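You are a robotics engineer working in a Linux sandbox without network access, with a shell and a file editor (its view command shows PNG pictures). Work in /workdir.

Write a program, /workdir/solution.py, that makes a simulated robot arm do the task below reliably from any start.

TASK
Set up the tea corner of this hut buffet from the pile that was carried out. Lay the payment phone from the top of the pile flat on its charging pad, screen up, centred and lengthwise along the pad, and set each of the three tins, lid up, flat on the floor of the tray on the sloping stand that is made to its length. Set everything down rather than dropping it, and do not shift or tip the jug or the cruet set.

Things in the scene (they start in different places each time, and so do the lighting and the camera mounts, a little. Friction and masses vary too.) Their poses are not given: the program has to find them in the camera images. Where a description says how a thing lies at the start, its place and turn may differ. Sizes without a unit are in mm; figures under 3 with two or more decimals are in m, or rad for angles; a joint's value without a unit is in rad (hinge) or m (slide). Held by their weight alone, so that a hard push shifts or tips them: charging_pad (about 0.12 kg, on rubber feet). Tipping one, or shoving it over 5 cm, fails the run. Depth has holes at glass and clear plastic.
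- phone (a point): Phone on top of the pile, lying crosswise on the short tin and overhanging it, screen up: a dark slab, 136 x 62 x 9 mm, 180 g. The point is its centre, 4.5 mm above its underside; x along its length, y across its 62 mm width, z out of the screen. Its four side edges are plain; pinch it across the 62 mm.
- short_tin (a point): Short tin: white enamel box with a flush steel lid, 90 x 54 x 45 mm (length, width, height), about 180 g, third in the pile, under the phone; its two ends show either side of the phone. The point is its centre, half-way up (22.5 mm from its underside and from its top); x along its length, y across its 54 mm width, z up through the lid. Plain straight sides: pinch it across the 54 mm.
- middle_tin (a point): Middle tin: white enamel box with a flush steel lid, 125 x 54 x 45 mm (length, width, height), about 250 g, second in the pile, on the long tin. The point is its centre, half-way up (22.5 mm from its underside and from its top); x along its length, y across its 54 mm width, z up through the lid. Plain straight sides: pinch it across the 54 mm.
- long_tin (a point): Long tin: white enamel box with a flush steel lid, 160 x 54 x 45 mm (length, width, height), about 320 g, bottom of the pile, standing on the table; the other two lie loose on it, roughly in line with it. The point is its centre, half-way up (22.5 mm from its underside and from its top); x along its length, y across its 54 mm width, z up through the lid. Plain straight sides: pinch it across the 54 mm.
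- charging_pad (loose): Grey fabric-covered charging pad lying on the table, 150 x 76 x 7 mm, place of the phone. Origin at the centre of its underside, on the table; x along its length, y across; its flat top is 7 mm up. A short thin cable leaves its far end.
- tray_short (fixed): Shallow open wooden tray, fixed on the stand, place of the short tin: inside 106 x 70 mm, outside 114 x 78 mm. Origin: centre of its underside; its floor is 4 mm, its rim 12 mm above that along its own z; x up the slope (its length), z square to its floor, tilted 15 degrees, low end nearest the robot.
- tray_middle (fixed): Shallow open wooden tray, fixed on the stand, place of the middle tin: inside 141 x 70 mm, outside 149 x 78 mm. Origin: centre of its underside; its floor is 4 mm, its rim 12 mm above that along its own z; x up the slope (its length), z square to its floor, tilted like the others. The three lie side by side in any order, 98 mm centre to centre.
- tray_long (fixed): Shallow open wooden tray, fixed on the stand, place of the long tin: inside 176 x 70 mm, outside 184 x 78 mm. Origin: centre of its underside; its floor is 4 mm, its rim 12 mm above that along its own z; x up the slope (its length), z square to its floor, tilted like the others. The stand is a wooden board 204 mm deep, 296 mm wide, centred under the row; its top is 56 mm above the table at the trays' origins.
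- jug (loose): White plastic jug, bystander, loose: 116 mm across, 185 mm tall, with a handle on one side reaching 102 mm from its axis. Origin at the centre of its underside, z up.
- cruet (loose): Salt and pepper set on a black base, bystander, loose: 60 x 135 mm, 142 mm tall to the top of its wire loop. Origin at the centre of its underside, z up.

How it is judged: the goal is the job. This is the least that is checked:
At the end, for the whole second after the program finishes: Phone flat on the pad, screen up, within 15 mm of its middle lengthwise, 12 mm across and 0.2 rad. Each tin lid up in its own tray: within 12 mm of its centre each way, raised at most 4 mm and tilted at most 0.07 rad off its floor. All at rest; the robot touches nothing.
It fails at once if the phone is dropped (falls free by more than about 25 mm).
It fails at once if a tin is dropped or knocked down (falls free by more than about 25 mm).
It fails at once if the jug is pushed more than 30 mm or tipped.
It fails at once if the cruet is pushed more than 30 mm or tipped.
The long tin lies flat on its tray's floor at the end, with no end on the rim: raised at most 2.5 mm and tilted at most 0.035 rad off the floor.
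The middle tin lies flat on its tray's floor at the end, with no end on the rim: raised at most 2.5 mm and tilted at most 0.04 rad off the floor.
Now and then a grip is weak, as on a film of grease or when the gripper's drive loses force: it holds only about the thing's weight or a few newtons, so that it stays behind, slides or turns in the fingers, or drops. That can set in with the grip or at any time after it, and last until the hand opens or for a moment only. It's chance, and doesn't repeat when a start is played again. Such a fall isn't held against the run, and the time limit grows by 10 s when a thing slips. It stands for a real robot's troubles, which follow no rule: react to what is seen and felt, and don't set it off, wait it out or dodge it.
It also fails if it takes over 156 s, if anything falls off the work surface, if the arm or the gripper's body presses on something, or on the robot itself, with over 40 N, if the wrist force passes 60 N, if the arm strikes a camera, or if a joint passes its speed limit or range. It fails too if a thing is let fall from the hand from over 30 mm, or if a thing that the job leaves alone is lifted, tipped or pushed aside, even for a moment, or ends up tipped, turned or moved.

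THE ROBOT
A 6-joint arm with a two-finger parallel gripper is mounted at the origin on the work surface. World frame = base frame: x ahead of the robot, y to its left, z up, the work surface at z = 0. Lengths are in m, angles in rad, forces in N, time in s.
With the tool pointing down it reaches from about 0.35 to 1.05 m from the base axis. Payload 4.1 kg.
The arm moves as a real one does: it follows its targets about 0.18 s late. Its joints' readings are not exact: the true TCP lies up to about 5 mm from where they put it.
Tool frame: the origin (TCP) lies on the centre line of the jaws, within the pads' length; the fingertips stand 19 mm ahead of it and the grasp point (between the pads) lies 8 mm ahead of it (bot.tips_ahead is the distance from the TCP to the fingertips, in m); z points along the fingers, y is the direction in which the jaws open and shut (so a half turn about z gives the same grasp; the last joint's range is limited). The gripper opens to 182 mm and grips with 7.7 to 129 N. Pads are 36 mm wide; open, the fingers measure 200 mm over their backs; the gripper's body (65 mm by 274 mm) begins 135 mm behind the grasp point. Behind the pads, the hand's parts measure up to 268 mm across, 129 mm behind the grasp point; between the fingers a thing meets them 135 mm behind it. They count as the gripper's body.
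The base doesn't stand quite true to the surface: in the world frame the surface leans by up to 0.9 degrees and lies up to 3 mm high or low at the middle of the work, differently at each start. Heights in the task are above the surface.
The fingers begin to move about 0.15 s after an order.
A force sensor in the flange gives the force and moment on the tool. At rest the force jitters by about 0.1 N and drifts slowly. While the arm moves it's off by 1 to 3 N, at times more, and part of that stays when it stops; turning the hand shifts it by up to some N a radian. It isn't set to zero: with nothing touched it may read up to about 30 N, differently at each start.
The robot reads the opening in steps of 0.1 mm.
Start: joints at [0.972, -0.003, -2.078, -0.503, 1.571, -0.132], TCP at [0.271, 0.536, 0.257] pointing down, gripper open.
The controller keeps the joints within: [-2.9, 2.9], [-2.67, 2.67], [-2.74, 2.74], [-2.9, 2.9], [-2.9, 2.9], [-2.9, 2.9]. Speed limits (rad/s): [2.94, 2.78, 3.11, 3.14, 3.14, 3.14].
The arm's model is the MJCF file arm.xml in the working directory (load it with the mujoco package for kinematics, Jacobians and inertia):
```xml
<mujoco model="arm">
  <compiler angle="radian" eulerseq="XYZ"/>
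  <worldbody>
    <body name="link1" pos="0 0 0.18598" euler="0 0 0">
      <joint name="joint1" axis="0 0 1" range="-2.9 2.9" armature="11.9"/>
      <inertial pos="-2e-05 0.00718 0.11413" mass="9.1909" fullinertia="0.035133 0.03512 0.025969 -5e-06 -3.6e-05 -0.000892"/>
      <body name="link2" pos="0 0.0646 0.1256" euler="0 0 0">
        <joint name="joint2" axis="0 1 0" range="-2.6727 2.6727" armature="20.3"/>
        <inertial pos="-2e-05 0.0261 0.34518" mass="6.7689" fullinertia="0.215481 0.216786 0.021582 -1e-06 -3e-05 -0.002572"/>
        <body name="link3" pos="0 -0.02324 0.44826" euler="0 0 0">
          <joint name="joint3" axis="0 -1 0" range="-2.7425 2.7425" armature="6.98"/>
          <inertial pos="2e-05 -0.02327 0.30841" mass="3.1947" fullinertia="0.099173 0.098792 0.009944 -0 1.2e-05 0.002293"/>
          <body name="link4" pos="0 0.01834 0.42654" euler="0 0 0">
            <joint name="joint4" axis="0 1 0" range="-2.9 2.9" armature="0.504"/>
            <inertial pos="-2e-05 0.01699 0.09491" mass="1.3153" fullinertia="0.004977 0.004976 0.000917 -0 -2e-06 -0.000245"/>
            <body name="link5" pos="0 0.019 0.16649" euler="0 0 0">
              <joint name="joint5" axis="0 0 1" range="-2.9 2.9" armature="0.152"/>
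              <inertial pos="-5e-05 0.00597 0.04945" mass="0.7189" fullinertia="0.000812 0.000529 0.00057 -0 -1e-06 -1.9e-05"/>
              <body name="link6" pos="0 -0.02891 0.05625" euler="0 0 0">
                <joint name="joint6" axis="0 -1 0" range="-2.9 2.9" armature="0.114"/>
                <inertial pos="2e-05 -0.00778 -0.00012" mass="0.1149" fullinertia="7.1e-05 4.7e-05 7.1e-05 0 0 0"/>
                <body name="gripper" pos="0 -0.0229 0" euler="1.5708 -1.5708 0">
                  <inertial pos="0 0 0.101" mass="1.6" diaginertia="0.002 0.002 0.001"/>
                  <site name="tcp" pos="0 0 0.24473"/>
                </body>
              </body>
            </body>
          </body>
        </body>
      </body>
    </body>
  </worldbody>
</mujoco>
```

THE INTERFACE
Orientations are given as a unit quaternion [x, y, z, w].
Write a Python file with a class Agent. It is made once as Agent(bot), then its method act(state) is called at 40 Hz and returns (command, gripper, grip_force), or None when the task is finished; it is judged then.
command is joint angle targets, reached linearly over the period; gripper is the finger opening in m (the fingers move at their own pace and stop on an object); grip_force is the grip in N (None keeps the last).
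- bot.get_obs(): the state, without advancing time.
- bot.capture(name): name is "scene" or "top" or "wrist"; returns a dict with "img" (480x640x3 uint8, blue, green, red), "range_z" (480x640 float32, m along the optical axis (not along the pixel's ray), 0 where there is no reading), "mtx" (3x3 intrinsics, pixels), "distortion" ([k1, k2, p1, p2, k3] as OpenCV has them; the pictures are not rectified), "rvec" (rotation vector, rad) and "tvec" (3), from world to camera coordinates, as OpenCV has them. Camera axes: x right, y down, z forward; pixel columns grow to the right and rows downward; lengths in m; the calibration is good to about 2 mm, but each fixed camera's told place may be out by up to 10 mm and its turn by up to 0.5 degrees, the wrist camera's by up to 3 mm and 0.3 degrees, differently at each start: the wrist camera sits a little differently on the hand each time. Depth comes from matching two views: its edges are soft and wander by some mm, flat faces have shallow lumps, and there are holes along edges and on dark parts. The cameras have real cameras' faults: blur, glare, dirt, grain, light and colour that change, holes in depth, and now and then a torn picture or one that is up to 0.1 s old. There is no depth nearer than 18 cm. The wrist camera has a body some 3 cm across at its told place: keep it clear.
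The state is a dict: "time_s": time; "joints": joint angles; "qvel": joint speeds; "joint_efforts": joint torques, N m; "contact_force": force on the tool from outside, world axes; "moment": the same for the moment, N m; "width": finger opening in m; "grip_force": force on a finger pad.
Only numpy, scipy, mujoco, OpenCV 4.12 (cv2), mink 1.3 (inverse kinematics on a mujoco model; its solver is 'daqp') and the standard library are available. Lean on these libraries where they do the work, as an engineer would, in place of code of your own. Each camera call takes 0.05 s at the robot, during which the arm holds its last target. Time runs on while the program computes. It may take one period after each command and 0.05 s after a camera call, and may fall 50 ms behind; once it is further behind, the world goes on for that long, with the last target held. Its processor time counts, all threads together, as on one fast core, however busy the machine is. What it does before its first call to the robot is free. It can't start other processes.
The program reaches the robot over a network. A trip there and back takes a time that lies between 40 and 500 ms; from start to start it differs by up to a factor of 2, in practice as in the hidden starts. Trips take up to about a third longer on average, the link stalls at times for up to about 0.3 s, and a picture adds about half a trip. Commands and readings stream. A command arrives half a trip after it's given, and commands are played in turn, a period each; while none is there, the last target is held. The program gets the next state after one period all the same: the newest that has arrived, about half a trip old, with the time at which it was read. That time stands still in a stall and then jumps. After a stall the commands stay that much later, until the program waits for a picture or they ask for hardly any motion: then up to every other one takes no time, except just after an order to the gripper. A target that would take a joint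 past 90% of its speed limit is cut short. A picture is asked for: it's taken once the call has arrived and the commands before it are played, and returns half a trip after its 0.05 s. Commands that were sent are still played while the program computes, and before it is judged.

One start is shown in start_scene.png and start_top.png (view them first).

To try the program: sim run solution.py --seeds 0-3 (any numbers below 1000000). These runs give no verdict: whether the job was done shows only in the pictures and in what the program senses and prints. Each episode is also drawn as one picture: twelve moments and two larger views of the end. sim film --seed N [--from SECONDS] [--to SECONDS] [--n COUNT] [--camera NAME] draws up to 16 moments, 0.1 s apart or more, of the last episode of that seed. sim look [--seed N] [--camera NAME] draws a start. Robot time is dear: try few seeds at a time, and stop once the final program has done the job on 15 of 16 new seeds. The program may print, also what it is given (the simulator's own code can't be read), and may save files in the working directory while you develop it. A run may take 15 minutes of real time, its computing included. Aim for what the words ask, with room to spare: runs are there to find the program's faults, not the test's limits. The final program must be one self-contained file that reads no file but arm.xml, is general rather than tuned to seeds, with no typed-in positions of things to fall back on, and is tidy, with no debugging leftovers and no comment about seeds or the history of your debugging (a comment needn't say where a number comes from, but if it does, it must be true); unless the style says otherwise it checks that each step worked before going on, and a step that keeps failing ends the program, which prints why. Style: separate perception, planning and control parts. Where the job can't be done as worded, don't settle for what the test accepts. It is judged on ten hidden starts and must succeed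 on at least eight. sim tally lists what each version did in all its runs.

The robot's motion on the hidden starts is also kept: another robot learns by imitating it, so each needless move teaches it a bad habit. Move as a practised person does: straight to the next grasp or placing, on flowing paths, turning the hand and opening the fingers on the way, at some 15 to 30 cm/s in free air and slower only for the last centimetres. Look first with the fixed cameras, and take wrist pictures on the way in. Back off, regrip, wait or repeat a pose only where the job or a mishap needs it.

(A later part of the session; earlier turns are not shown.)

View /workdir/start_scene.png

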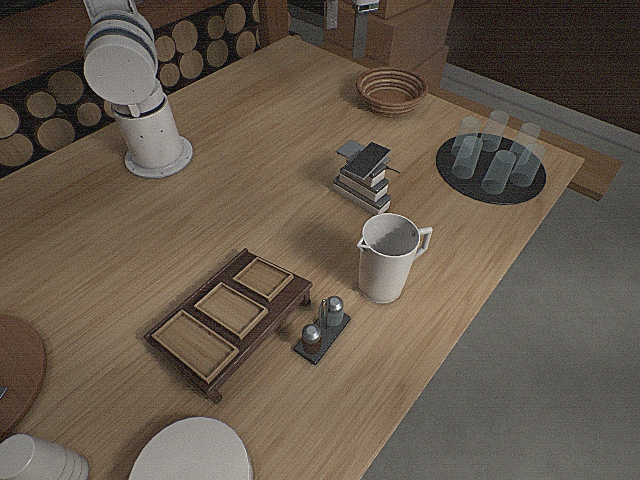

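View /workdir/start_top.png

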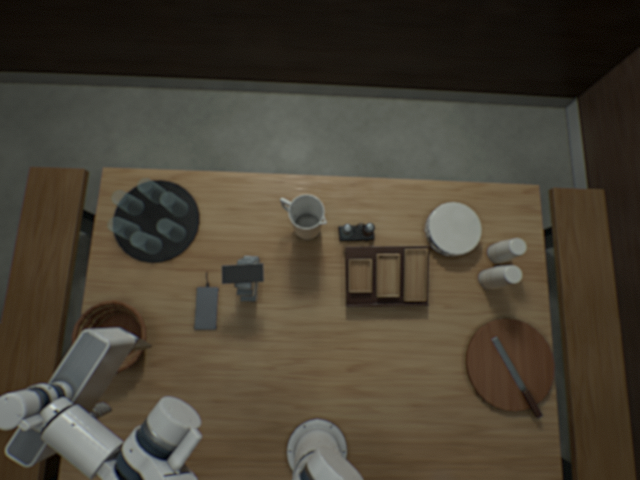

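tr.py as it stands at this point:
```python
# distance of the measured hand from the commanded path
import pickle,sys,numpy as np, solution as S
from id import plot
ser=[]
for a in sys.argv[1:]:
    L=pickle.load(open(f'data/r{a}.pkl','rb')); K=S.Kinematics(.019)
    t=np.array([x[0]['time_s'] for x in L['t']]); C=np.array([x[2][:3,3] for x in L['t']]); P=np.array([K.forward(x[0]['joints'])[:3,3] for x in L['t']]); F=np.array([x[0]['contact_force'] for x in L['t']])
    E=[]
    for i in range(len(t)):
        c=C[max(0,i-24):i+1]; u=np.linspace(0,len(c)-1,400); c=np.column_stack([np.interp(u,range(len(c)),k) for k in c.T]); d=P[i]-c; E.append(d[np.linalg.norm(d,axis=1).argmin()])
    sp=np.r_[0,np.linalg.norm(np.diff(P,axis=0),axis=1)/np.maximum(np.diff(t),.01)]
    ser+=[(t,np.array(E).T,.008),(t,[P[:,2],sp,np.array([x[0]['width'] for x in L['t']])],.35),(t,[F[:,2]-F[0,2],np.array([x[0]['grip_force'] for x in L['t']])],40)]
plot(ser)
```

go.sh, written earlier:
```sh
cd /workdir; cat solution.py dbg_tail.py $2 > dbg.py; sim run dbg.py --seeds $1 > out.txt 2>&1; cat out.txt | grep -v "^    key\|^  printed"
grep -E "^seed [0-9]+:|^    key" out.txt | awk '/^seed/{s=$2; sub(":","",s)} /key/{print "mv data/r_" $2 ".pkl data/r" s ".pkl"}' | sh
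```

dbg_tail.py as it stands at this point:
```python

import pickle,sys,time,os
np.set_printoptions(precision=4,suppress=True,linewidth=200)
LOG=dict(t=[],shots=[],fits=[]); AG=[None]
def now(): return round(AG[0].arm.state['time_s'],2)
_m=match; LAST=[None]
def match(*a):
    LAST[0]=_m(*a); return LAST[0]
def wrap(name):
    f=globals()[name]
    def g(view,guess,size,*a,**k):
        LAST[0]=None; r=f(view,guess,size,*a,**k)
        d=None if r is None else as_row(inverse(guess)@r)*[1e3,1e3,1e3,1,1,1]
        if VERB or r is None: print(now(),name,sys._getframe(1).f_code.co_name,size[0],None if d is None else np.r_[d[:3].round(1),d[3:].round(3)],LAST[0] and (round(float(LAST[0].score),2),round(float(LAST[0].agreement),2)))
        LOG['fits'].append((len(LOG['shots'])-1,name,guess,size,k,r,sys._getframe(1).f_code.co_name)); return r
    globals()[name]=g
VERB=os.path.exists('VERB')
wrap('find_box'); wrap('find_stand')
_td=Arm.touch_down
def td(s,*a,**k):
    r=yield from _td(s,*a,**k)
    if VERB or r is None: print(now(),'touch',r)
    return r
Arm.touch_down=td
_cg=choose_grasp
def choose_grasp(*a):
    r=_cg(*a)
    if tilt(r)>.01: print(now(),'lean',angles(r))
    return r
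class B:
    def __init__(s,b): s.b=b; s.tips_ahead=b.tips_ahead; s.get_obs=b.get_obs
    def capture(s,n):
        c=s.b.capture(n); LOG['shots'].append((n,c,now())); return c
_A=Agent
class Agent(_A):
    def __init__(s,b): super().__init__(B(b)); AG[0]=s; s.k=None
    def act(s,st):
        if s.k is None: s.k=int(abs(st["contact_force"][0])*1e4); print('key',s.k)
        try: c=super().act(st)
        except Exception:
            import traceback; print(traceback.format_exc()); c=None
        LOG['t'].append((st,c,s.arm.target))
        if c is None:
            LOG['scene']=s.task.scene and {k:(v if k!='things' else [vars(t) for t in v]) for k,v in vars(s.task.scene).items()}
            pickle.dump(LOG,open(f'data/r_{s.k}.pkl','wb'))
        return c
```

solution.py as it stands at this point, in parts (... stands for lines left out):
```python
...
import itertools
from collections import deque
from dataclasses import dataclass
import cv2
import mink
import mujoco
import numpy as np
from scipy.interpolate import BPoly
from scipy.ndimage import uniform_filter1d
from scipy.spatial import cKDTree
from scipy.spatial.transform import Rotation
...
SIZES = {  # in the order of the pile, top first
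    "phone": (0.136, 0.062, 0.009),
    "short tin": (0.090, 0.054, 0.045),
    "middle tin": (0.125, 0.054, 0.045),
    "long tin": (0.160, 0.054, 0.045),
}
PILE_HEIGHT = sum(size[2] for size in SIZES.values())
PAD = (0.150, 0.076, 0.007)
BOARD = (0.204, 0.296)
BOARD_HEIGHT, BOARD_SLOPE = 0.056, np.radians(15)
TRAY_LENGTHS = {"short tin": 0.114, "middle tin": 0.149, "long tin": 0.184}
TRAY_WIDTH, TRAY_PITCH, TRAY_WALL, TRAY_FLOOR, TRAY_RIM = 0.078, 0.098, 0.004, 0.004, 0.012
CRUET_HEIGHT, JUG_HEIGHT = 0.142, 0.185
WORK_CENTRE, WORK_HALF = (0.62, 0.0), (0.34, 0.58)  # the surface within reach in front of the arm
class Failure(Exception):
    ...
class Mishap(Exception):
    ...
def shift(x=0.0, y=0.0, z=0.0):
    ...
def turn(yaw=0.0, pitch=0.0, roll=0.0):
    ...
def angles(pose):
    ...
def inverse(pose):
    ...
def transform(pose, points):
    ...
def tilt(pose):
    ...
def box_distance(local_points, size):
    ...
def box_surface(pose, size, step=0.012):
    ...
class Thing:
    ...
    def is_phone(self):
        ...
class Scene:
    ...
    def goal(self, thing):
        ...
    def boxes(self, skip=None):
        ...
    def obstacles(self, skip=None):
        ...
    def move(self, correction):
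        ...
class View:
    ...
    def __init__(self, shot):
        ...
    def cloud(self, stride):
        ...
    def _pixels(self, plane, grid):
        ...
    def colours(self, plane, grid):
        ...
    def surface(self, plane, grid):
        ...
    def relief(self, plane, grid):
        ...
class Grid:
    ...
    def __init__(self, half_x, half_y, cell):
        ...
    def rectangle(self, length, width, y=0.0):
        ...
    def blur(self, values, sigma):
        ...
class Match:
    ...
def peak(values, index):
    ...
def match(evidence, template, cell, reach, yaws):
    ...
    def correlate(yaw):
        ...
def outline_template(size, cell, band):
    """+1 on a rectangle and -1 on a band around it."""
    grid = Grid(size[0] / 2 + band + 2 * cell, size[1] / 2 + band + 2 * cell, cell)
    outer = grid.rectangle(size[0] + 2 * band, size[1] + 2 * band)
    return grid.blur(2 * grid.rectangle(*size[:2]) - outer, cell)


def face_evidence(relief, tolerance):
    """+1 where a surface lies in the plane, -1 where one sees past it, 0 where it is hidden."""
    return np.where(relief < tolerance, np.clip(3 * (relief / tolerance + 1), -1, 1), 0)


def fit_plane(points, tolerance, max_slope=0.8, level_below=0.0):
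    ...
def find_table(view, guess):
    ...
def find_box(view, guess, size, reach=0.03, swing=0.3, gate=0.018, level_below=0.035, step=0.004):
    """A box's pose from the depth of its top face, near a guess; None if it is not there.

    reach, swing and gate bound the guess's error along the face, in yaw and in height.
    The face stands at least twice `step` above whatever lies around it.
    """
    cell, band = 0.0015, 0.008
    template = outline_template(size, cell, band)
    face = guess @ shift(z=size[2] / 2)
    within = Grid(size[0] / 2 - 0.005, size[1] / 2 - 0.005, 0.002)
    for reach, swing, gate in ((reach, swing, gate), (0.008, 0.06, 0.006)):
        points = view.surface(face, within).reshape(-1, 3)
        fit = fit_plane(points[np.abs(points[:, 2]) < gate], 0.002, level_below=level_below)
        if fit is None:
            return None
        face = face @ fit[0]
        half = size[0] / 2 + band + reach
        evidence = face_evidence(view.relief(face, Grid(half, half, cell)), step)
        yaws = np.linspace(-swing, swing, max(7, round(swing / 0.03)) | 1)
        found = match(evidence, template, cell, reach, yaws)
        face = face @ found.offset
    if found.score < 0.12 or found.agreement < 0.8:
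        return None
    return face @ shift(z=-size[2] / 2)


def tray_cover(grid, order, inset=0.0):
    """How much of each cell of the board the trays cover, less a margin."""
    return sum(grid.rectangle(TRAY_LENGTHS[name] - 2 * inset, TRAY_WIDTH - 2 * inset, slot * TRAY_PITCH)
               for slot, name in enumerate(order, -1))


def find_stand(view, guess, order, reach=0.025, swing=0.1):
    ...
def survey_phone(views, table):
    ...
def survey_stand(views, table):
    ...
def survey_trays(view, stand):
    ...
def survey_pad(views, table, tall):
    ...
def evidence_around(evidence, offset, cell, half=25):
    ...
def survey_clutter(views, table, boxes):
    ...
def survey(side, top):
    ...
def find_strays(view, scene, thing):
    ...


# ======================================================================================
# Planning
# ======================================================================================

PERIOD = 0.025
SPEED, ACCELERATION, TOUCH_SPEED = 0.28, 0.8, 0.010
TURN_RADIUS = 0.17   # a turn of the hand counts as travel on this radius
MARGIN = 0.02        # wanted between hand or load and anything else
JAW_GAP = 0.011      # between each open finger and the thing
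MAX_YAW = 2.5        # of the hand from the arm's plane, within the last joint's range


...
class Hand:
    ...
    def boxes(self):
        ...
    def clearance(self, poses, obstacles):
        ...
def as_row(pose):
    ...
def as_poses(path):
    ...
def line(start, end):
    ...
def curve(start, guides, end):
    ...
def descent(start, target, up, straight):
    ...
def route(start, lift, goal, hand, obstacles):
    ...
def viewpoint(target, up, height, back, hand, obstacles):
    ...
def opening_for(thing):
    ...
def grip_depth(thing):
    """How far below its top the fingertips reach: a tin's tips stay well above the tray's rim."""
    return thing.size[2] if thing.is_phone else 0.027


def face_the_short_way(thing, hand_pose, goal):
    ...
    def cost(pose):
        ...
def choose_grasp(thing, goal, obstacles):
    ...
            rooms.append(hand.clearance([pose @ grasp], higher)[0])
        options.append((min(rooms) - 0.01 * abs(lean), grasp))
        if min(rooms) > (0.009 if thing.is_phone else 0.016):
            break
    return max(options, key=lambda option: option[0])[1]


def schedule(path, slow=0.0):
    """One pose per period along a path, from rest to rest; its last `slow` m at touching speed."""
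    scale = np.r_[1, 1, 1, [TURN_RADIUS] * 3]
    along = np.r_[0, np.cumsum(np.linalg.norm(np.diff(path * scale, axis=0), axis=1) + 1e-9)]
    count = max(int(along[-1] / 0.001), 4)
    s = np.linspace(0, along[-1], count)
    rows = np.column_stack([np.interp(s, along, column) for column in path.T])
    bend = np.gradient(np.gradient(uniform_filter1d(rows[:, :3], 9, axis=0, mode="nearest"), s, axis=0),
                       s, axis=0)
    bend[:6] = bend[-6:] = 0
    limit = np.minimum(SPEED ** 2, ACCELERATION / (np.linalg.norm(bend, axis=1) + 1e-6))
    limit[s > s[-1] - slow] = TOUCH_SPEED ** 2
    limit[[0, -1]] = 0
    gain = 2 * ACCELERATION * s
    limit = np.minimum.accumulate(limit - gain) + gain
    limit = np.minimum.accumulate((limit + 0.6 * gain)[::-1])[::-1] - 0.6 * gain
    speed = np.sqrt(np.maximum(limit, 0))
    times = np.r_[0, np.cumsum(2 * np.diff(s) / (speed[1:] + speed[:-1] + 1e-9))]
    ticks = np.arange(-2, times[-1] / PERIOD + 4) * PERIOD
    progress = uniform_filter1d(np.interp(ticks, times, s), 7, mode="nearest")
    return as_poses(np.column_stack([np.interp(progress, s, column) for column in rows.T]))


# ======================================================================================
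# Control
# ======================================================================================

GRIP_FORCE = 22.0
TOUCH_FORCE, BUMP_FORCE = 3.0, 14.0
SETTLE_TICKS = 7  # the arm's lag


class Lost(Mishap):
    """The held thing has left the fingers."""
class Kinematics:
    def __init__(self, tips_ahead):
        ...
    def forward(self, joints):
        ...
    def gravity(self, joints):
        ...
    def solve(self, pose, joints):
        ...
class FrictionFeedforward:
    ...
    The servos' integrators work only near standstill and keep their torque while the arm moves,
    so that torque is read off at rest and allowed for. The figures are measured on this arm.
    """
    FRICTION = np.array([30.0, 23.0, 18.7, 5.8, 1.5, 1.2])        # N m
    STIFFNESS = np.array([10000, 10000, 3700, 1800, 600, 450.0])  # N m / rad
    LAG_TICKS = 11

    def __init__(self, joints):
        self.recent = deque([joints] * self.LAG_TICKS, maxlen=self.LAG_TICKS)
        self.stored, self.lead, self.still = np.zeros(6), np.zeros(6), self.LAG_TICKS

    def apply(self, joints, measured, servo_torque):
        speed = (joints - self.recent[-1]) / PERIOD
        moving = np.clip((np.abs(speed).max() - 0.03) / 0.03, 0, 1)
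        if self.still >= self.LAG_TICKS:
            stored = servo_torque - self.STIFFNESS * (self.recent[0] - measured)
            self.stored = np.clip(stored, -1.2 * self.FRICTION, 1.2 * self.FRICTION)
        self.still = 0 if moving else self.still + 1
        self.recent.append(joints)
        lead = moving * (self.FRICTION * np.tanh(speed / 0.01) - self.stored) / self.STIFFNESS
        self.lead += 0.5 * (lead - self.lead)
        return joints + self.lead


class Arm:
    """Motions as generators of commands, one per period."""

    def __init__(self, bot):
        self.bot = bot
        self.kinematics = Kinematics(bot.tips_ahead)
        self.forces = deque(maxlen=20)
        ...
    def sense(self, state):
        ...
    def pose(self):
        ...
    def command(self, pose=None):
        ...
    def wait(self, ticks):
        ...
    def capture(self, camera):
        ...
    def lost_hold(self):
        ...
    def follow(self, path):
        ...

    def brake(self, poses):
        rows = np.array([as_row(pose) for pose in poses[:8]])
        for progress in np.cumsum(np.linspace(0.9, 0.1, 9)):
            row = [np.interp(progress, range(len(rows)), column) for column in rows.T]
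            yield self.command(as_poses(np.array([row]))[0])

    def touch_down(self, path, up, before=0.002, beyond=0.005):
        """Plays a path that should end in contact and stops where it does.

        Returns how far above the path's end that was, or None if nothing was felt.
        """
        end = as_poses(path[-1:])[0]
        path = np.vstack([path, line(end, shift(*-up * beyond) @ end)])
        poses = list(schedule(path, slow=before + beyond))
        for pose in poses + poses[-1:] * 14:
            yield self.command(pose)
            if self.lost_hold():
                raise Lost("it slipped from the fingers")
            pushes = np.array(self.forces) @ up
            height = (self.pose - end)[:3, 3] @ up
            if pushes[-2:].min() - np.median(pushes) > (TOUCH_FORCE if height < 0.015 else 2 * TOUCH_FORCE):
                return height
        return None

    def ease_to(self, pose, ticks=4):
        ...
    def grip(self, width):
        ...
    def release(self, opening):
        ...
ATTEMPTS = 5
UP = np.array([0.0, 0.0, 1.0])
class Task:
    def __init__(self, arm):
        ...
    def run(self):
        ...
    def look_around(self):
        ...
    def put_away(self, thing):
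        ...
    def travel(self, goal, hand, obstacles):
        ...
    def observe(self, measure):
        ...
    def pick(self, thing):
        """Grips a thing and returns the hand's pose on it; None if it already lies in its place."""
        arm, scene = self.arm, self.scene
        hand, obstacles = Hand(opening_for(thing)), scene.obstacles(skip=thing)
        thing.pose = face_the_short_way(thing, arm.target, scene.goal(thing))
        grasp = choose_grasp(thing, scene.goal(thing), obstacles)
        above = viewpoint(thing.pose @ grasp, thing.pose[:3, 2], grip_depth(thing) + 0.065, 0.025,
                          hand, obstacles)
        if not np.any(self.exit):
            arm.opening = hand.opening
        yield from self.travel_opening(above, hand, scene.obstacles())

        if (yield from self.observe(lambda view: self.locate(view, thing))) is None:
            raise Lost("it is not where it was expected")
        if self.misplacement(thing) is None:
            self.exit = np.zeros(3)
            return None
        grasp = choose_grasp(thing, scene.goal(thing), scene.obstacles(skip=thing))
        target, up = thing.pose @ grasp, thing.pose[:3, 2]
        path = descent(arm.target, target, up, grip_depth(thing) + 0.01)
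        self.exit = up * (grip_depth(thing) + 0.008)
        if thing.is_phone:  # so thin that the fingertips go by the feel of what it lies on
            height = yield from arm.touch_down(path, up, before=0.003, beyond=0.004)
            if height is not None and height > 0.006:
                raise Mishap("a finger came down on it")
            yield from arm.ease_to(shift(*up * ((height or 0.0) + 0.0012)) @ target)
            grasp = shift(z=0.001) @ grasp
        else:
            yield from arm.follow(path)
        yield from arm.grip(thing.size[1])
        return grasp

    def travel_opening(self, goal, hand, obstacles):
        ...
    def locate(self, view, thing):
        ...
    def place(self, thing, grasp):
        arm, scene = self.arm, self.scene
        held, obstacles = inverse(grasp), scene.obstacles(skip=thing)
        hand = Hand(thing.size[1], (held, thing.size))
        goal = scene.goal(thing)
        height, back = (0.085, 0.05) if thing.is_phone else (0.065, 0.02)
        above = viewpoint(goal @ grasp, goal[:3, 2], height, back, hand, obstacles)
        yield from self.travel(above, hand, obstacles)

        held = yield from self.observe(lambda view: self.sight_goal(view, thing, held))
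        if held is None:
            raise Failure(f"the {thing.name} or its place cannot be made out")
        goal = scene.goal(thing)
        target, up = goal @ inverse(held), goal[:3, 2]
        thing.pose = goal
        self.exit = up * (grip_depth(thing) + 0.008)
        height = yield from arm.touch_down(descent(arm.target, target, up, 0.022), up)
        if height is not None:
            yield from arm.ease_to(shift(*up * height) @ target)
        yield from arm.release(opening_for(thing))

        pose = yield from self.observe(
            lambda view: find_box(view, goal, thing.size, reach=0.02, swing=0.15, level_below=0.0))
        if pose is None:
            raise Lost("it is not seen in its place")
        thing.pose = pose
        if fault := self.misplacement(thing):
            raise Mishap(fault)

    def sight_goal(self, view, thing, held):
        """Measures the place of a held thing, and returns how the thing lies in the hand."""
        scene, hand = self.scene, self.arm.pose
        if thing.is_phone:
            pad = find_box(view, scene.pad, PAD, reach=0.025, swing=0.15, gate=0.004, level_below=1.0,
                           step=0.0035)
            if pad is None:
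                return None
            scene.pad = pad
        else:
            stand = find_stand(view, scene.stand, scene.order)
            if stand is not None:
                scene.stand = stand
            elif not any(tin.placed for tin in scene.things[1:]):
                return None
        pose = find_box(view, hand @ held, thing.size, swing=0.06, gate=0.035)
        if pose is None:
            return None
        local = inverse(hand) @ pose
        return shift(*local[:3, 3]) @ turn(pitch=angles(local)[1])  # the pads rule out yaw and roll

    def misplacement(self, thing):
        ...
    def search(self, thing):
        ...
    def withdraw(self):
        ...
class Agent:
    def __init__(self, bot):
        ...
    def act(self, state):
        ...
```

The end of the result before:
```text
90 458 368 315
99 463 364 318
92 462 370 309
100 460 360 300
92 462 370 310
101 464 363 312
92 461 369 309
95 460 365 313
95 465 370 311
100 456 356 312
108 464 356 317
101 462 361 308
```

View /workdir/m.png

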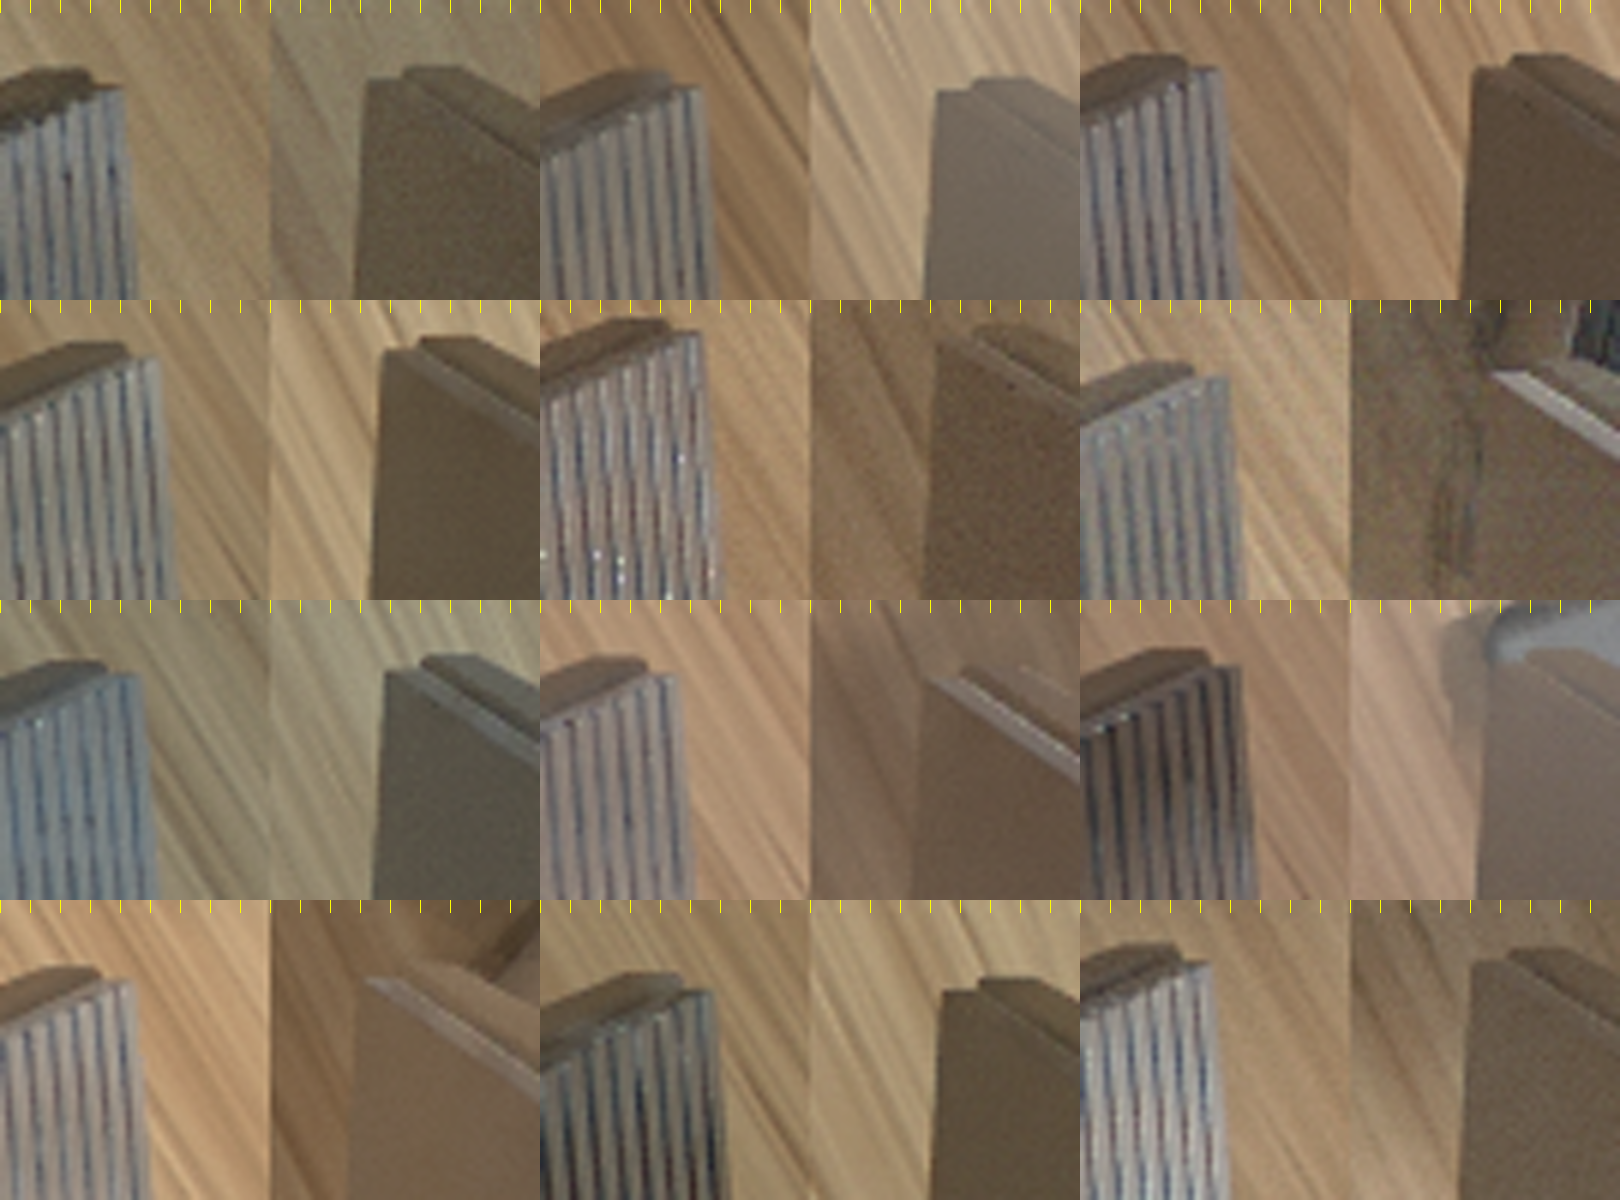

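```bash
cd /workdir; python - <<'E'
s=open('solution.py').read()
def rep(a,b):
    global s
    assert s.count(a)==1,a
    s=s.replace(a,b)
def between(a,b,new):
    global s
    i=s.index(a); j=s.index(b,i); s=s[:i]+new+s[j:]
rep('''def face_evidence(''','''def edge_template(size, cell):
    """Answers only to a step at a rectangle's edges, so that hidden parts do not pull it aside."""
    grid = Grid(size[0] / 2 + 0.008, size[1] / 2 + 0.008, cell)
    inside = grid.rectangle(*size[:2])
    return grid.blur(inside, cell) - grid.blur(inside, 0.003)


def face_evidence(''')
between("    cell, band = 0.0015, 0.008\n","def tray_cover",'''    cell, band = 0.0015, 0.008
    face = guess @ shift(z=size[2] / 2)
    within = Grid(size[0] / 2 - 0.005, size[1] / 2 - 0.005, 0.002)
    passes = ((outline_template(size, cell, band), reach, swing, gate, 0.12, 0.8),
              (edge_template(size, cell), 0.006, min(swing, 0.075), 0.006, 0.0, 0.0))
    for template, reach, swing, gate, least_score, least_agreement in passes:
        points = view.surface(face, within).reshape(-1, 3)
        fit = fit_plane(points[np.abs(points[:, 2]) < gate], 0.002, level_below=level_below)
        if fit is None:
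            return None
        face = face @ fit[0]
        half = size[0] / 2 + band + reach
        evidence = face_evidence(view.relief(face, Grid(half, half, cell)), step)
        yaws = np.linspace(-swing, swing, max(7, round(swing / 0.03)) | 1) if swing else [0.0]
        found = match(evidence, template, cell, reach, yaws)
        if found.score < least_score or found.agreement < least_agreement:
            return None
        face = face @ found.offset
    return face @ shift(z=-size[2] / 2)


''')
rep("swing=0.06, gate=0.035","swing=0.0, gate=0.035")
rep("return thing.size[2] if thing.is_phone else 0.027","return thing.size[2] - 0.0018 if thing.is_phone else 0.027")
rep('''"""How far below its top the fingertips reach: a tin's tips stay well above the tray's rim."""''','''"""How far below its top the fingertips reach: clear of the lid under the phone, and of a tray's rim."""''')
rep('''def schedule(path, slow=0.0):
    """One pose per period along a path, from rest to rest; its last `slow` m at touching speed."""''','''def schedule(path):
    """One pose per period along a path, from rest to rest."""''')
rep("    limit[s > s[-1] - slow] = TOUCH_SPEED ** 2\n","    limit = np.minimum(limit, (0.02 + 6 * (s[-1] - s)) ** 2)  # gently over the last centimetres\n")
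rep("SPEED, ACCELERATION, TOUCH_SPEED = 0.28, 0.8, 0.010","SPEED, ACCELERATION = 0.28, 0.8")
rep("GRIP_FORCE = 22.0","GRIP_FORCE = 17.0\nCREEP_SPEED = 0.005")
between("    def __init__(self, joints):\n        self.recent","class Arm:",'''    def __init__(self, joints):
        self.last, self.sent = joints, deque([joints], maxlen=self.LAG_TICKS)
        self.stored, self.lead, self.still = np.zeros(6), np.zeros(6), self.LAG_TICKS

    def apply(self, joints, measured, servo_torque):
        speed, self.last = (joints - self.last) / PERIOD, joints
        if self.still >= self.LAG_TICKS:
            stored = servo_torque - self.STIFFNESS * (self.sent[0] - measured)
            self.stored = np.clip(stored, -1.2 * self.FRICTION, 1.2 * self.FRICTION)
        if np.abs(speed).max() > 0.03:
            lead = (self.FRICTION * np.tanh(speed / 0.01) - self.stored) / self.STIFFNESS
            self.lead, self.still = self.lead + 0.5 * (lead - self.lead), 0
        else:  # hand over to the integrators
            self.lead, self.still = 0.8 * self.lead, self.still + 1
        self.sent.append(joints + self.lead)
        return self.sent[-1]


''')
between("    def touch_down(","    def grip(",'''    def lower(self, path, up, until_touch):
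        """Plays a path that ends near a surface, and yields to the surface if it is felt.

        With until_touch, creeps on past the path's end to find it. Returns how far above
        the end it was felt, or None.
        """
        poses = list(schedule(path))
        end, played = poses[-1], len(poses)
        depths = np.r_[np.zeros(12), np.arange(0, 0.005, CREEP_SPEED * PERIOD)] if until_touch else []
        poses += [shift(*-up * depth) @ end for depth in depths]
        poses += poses[-1:] * 30
        untouched = deque([np.median(self.forces, axis=0) @ up], maxlen=12)
        for index, pose in enumerate(poses):
            yield self.command(pose)
            if self.lost_hold():
                yield from self.brake(poses[index:])
                raise Lost("it slipped from the fingers")
            height = (self.pose - end)[:3, 3] @ up
            push = min(self.forces[-1] @ up, self.forces[-2] @ up)
            if push - np.median(untouched) > (TOUCH_FORCE if height < 0.004 else 2.5 * TOUCH_FORCE):
                yield from self.ease_to(shift(*up * (height + 0.0005)) @ end)
                return height
            if height > 0.003:
                untouched.append(push)
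            if not until_touch and index >= played - 1 and height < 0.0015:
                break
        return None

    def ease_to(self, pose, ticks=3):
        for step in as_poses(np.linspace(as_row(self.target), as_row(pose), ticks + 1)[1:]):
            yield self.command(step)

''')
between("        if thing.is_phone:  # so thin","        yield from arm.grip",'''        height = yield from arm.lower(path, up, until_touch=False)
        if height is not None:
            if height > 0.004:
                raise Mishap("a finger came down on it")
            yield from arm.ease_to(shift(*up * (height + 0.002)) @ target)
''')
rep('''        height = yield from arm.touch_down(descent(arm.target, target, up, 0.022), up)
        if height is not None:
            yield from arm.ease_to(shift(*up * height) @ target)
''','''        yield from arm.lower(descent(arm.target, target, up, 0.022), up, until_touch=True)
''')
open('solution.py','w').write(s)
s=open('dbg_tail.py').read().replace('touch_down','lower').replace("if VERB or r is None: print(now(),'touch',r)","if VERB or (r is None)==k['until_touch']: print(now(),'touch',r and round(r*1e3,1))")
s=s.replace("LAST[0]=_m(*a); return LAST[0]","r=_m(*a); LAST[0]=LAST[0] or r; return r")
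open('dbg_tail.py','w').write(s)
E
bash go.sh 3-6; python tr.py 3 4
```

View /workdir/m.png

```text
seed 3: ran (40.03 s, 0.17 s of it while the program computed)
  peaks (forces smoothed over 0.04 s; joint_speed as a share of its limit): {'wrist_N': 25.38, 'joint_speed': 0.48}
    2.86 find_box locate 0.136 [-2.5    7.    -4.8   -0.022  0.     0.   ] (0.85, 0.99)
    2.86 find_box locate 0.136 [-0.1    0.     0.3   -0.019  0.     0.   ] (0.85, 0.99)
    2.86 find_box locate 0.09 [-1.8    2.     0.3   -0.102  0.     0.   ] (0.26, 0.99)
    3.93 touch None
    6.59 find_box sight_goal 0.15 [ 3.5   -0.7    2.4    0.006  0.     0.   ] (0.42, 0.96)
    6.59 find_box sight_goal 0.136 [ 0.7  1.3  1.6 -0.   0.  -0. ] (0.53, 0.98)
    8.03 touch 1.1
    8.56 find_box <lambda> 0.136 [ 1.5   -0.1    0.9   -0.005 -0.001 -0.   ] (0.63, 0.98)
    10.68 find_box locate 0.09 [ 1.1    1.3    0.2   -0.014  0.    -0.   ] (0.81, 1.0)
    10.68 find_box locate 0.125 [-5.1    2.6    0.4   -0.119  0.     0.   ] (0.23, 0.93)
    11.85 touch None
    15.86 find_stand sight_goal short tin [ 5.2    1.4   -2.1    0.004  0.     0.   ] (0.31, 0.94)
    15.86 find_box sight_goal 0.09 [ 1.9  1.4  0.9 -0.   0.  -0. ] (0.51, 0.96)
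    17.51 touch 0.5
    17.99 find_box <lambda> 0.09 [-6.5   -0.4    0.3   -0.007  0.003  0.008] (0.53, 0.97)
    21.48 find_box locate 0.125 [ 0.4   4.9   0.5  -0.09  0.    0.  ] (0.82, 1.0)
    21.48 find_box locate 0.16 [-5.4    0.4    0.7   -0.233  0.     0.   ] (0.19, 0.99)
    22.63 touch None
    26.2 find_stand sight_goal short tin [ 0.1  0.1  0.4 -0.   0.   0. ] (0.33, 0.93)
    26.2 find_box sight_goal 0.125 [ 0.7  1.9  1.3 -0.   0.  -0. ] (0.49, 0.97)
    27.8 touch 0.7
    28.27 find_box <lambda> 0.125 [-6.6   -1.2    0.5   -0.003  0.002  0.006] (0.5, 0.97)
    31.5 find_box locate 0.16 [ 0.2    1.1    0.4   -0.012  0.    -0.   ] (0.81, 0.99)
    32.67 touch None
    35.92 find_stand sight_goal short tin [ 0.2 -0.4 -0.8  0.   0.  -0. ] (0.32, 0.91)
    35.92 find_box sight_goal 0.16 [0.1 1.6 0.8 0.  0.  0. ] (0.48, 0.98)
    37.05 touch 1.7
    37.52 find_box <lambda> 0.16 [-7.2   -1.7    1.9   -0.006  0.     0.006] (0.48, 0.99)
    Done: the phone is on its pad and the tins are in their trays.
seed 4: ran (39.29 s, 0.17 s of it while the program computed)
  peaks (forces smoothed over 0.04 s; joint_speed as a share of its limit): {'wrist_N': 24.86, 'joint_speed': 0.49}
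    3.46 find_box locate 0.136 [ 4.5    5.8   -3.2    0.009  0.     0.   ] (0.85, 0.98)
    3.46 find_box locate 0.136 [ 0.2   -0.     0.3    0.008  0.     0.   ] (0.85, 0.99)
    3.46 find_box locate 0.09 [ 1.5   -6.7    0.5   -0.053  0.     0.   ] (0.28, 0.98)
    4.82 touch 1.4
    7.94 find_box sight_goal 0.15 [-0.6   -5.1    0.6   -0.019  0.     0.   ] (0.4, 0.95)
    7.94 find_box sight_goal 0.136 [ 3.2  1.  -1.   0.   0.  -0. ] (0.53, 0.98)
    9.59 touch 1.1
    10.12 find_box <lambda> 0.136 [ 1.1    0.3    1.3    0.003 -0.     0.001] (0.63, 0.98)
    12.55 find_box locate 0.09 [10.7    5.3    0.3    0.012  0.    -0.   ] (0.84, 1.0)
    12.55 find_box locate 0.125 [-0.8   -9.7    0.8   -0.076  0.     0.   ] (0.22, 0.99)
    13.72 touch None
    16.72 find_stand sight_goal long tin [-1.    -3.9   -0.3    0.004  0.    -0.   ] (0.4, 0.95)
    16.72 find_box sight_goal 0.09 [1.6 1.8 1.8 0.  0.  0. ] (0.49, 0.97)
    18.42 touch 1.4
    18.95 find_box <lambda> 0.09 [-6.8   -0.4    1.3   -0.007  0.002  0.001] (0.5, 0.97)
    21.58 find_box locate 0.125 [ 0.4    0.1    0.2   -0.004  0.     0.   ] (0.77, 0.99)
    21.58 find_box locate 0.16 [ -1.4   -28.3     0.8    -0.077   0.      0.   ] (0.19, 0.89)
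    22.71 touch None
    25.4 find_stand sight_goal long tin [ 0.9   -0.4    0.3   -0.002  0.     0.   ] (0.32, 0.93)
    25.4 find_box sight_goal 0.125 [-0.7  1.9  2.  -0.   0.   0. ] (0.46, 0.97)
    26.61 touch 1.2
    27.13 find_box <lambda> 0.125 [-6.8    0.6    1.3   -0.008  0.002  0.001] (0.46, 0.97)
    27.13 lean [ 0.   -0.15  0.  ]
    29.52 find_box locate 0.16 [  0.9   -14.6     0.6     0.064   0.      0.   ] (0.65, 0.98)
    30.69 touch None
    34.27 find_stand sight_goal long tin [-2.     1.3   -0.3    0.003  0.    -0.   ] (0.22, 0.91)
    34.27 find_box sight_goal 0.16 [-0.2  1.2  1.8  0.   0.  -0. ] (0.47, 0.98)
    36.04 touch 0.9
    36.58 find_box <lambda> 0.16 [-7.4   -0.2    0.9   -0.002  0.001  0.003] (0.46, 0.99)
    Done: the phone is on its pad and the tins are in their trays.
seed 5: ran (40.67 s, 0.17 s of it while the program computed)
  peaks (forces smoothed over 0.04 s; joint_speed as a share of its limit): {'wrist_N': 19.92, 'joint_speed': 0.35}
    2.88 find_box locate 0.136 [-4.2    6.7   -2.    -0.025  0.     0.   ] (0.76, 0.99)
    2.88 find_box locate 0.136 [-0.    -0.     0.6   -0.025  0.     0.   ] (0.76, 0.99)
    2.88 find_box locate 0.09 [2.1   1.6   0.7   0.051 0.    0.   ] (0.25, 1.0)
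    3.97 touch None
    6.6 find_box sight_goal 0.15 [-3.9    0.3    0.5    0.024  0.     0.   ] (0.36, 0.95)
    6.6 find_box sight_goal 0.136 [ 1.8  0.7 -0.2 -0.   0.   0. ] (0.48, 0.98)
    8.35 touch 1.4
    8.81 find_box <lambda> 0.136 [3.    1.4   1.8   0.008 0.004 0.001] (0.55, 0.98)
    11.22 find_box locate 0.09 [ 8.6    1.2    0.    -0.014  0.     0.   ] (0.84, 1.0)
    11.22 find_box locate 0.125 [-0.4   26.3    0.5    0.045  0.     0.   ] (0.23, 0.86)
    12.39 touch None
    15.97 find_stand sight_goal middle tin [ 1.6   -0.1   -0.6   -0.001  0.    -0.   ] (0.4, 0.96)
    15.97 find_box sight_goal 0.09 [ 0.9  0.5  0.9 -0.   0.  -0. ] (0.47, 0.96)
    17.17 touch 1.1
    17.62 find_box <lambda> 0.09 [-2.1    0.2    1.    -0.01   0.008 -0.003] (0.5, 0.98)
    20.63 find_box locate 0.125 [ -0.    -17.6     0.4     0.027   0.      0.   ] (0.69, 0.99)
    20.63 find_box locate 0.16 [ 3.5   25.6    0.7    0.055  0.     0.   ] (0.19, 0.82)
    21.81 touch None
    25.87 find_stand sight_goal middle tin [-0.6  1.  -0.4  0.   0.  -0. ] (0.28, 0.91)
    25.87 find_box sight_goal 0.125 [ 1.2  0.1  1.5 -0.   0.   0. ] (0.46, 0.97)
    27.07 touch 1.5
    27.52 find_box <lambda> 0.125 [-0.6    0.6    1.4   -0.017  0.004 -0.001] (0.49, 0.98)
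    31.13 find_box locate 0.16 [  1.1   -18.3     0.5     0.089   0.      0.   ] (0.68, 0.99)
    32.31 touch None
    36.17 find_stand sight_goal middle tin [ 0.2 -0.3  0.   0.   0.   0. ] (0.24, 0.93)
    36.17 find_box sight_goal 0.16 [ 0.5  0.7  1.  -0.   0.   0. ] (0.46, 0.97)
    37.52 touch 1.4
    38.18 find_box <lambda> 0.16 [-2.7   -0.6    1.4    0.003  0.005 -0.002] (0.48, 0.99)
    Done: the phone is on its pad and the tins are in their trays.
seed 6: ran (49.93 s, 0.17 s of it while the program computed)
  peaks (forces smoothed over 0.04 s; joint_speed as a share of its limit): {'wrist_N': 21.58, 'joint_speed': 0.43}
    2.89 find_box locate 0.136 [-5.1    5.3    6.6   -0.033  0.     0.   ] (0.84, 0.99)
    2.89 find_box locate 0.136 [ 0.3   -0.1   -0.9   -0.029  0.     0.   ] (0.84, 0.98)
    2.89 find_box locate 0.09 [ 0.2   -0.6   -0.8    0.072  0.     0.   ] (0.27, 1.0)
    3.91 touch None
    6.69 find_box sight_goal 0.15 [-4.3   -3.3   -1.     0.024  0.     0.   ] (0.39, 0.97)
    6.69 find_box sight_goal 0.136 [-0.2  0.7 -2.7 -0.   0.  -0. ] (0.53, 0.98)
    8.38 touch 0.9
    8.89 find_box <lambda> 0.136 [ 1.4   11.9    1.5    0.002  0.008 -0.016] (0.65, 0.99)
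    phone: it lies 12 mm and 0.00 rad off its place
    10.22 find_box locate 0.136 [-0.2    0.5   -0.8    0.005  0.     0.   ] (0.88, 0.97)
    10.22 find_box locate 0.09 None None
    11.53 touch None
    13.53 find_box sight_goal 0.15 [-0.2    0.    -0.    -0.004  0.     0.   ] (0.4, 0.96)
    13.53 find_box sight_goal 0.136 [-0.2  1.2  0.8 -0.   0.  -0. ] (0.53, 0.98)
    14.97 touch 2.2
    15.51 find_box <lambda> 0.136 [ 1.     0.9    1.3    0.009  0.007 -0.001] (0.64, 0.98)
    17.98 find_box locate 0.09 [-1.5    1.1   -0.2   -0.025  0.     0.   ] (0.8, 1.0)
    17.98 find_box locate 0.125 [-1.1   -2.1   -1.1    0.001  0.    -0.   ] (0.23, 0.97)
    19.17 touch None
    23.93 find_stand sight_goal short tin [-2.6   -1.3   -1.9    0.002  0.    -0.   ] (0.3, 0.9)
    23.93 find_box sight_goal 0.09 [ 2.2  0.7 -6.3 -0.   0.   0. ] (0.54, 0.97)
    25.03 touch 0.4
    25.56 find_box <lambda> 0.09 [-6.     0.     0.6    0.001  0.009  0.   ] (0.57, 0.98)
    29.7 find_box locate 0.125 [ 0.4    1.3    0.4   -0.026  0.     0.   ] (0.81, 1.0)
    29.7 find_box locate 0.16 [-6.6  17.7  -0.5  -0.02  0.    0.  ] (0.18, 0.8)
    30.84 touch None
    34.92 find_stand sight_goal short tin [ 0.8    0.1   -0.3    0.001  0.     0.   ] (0.38, 0.92)
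    34.92 find_box sight_goal 0.125 [ 2.5  0.4  1.7 -0.   0.  -0. ] (0.5, 0.97)
    36.07 touch 1.4
    36.6 find_box <lambda> 0.125 [-6.7   -2.2    1.2   -0.004  0.009  0.   ] (0.51, 0.98)
    40.08 find_box locate 0.16 [ -0.7   -15.      0.      0.003   0.      0.   ] (0.73, 0.99)
    41.32 touch None
    45.76 find_stand sight_goal short tin [-0.3  0.5 -0.3  0.   0.   0. ] (0.24, 0.9)
    45.76 find_box sight_goal 0.16 [3.4 1.  1.7 0.  0.  0. ] (0.5, 0.98)
    46.88 touch 1.1
    47.42 find_box <lambda> 0.16 [-7.3   -1.6    1.3   -0.002  0.008  0.002] (0.51, 0.98)
    Done: the phone is on its pad and the tins are in their trays.
seed 3 drawn, picture: /workdir/pics/film_24_3.png
seed 4 drawn, picture: /workdir/pics/film_24_4.png
seed 5 drawn, picture: /workdir/pics/film_24_5.png
seed 6 drawn, picture: /workdir/pics/film_24_6.png
4 run
```

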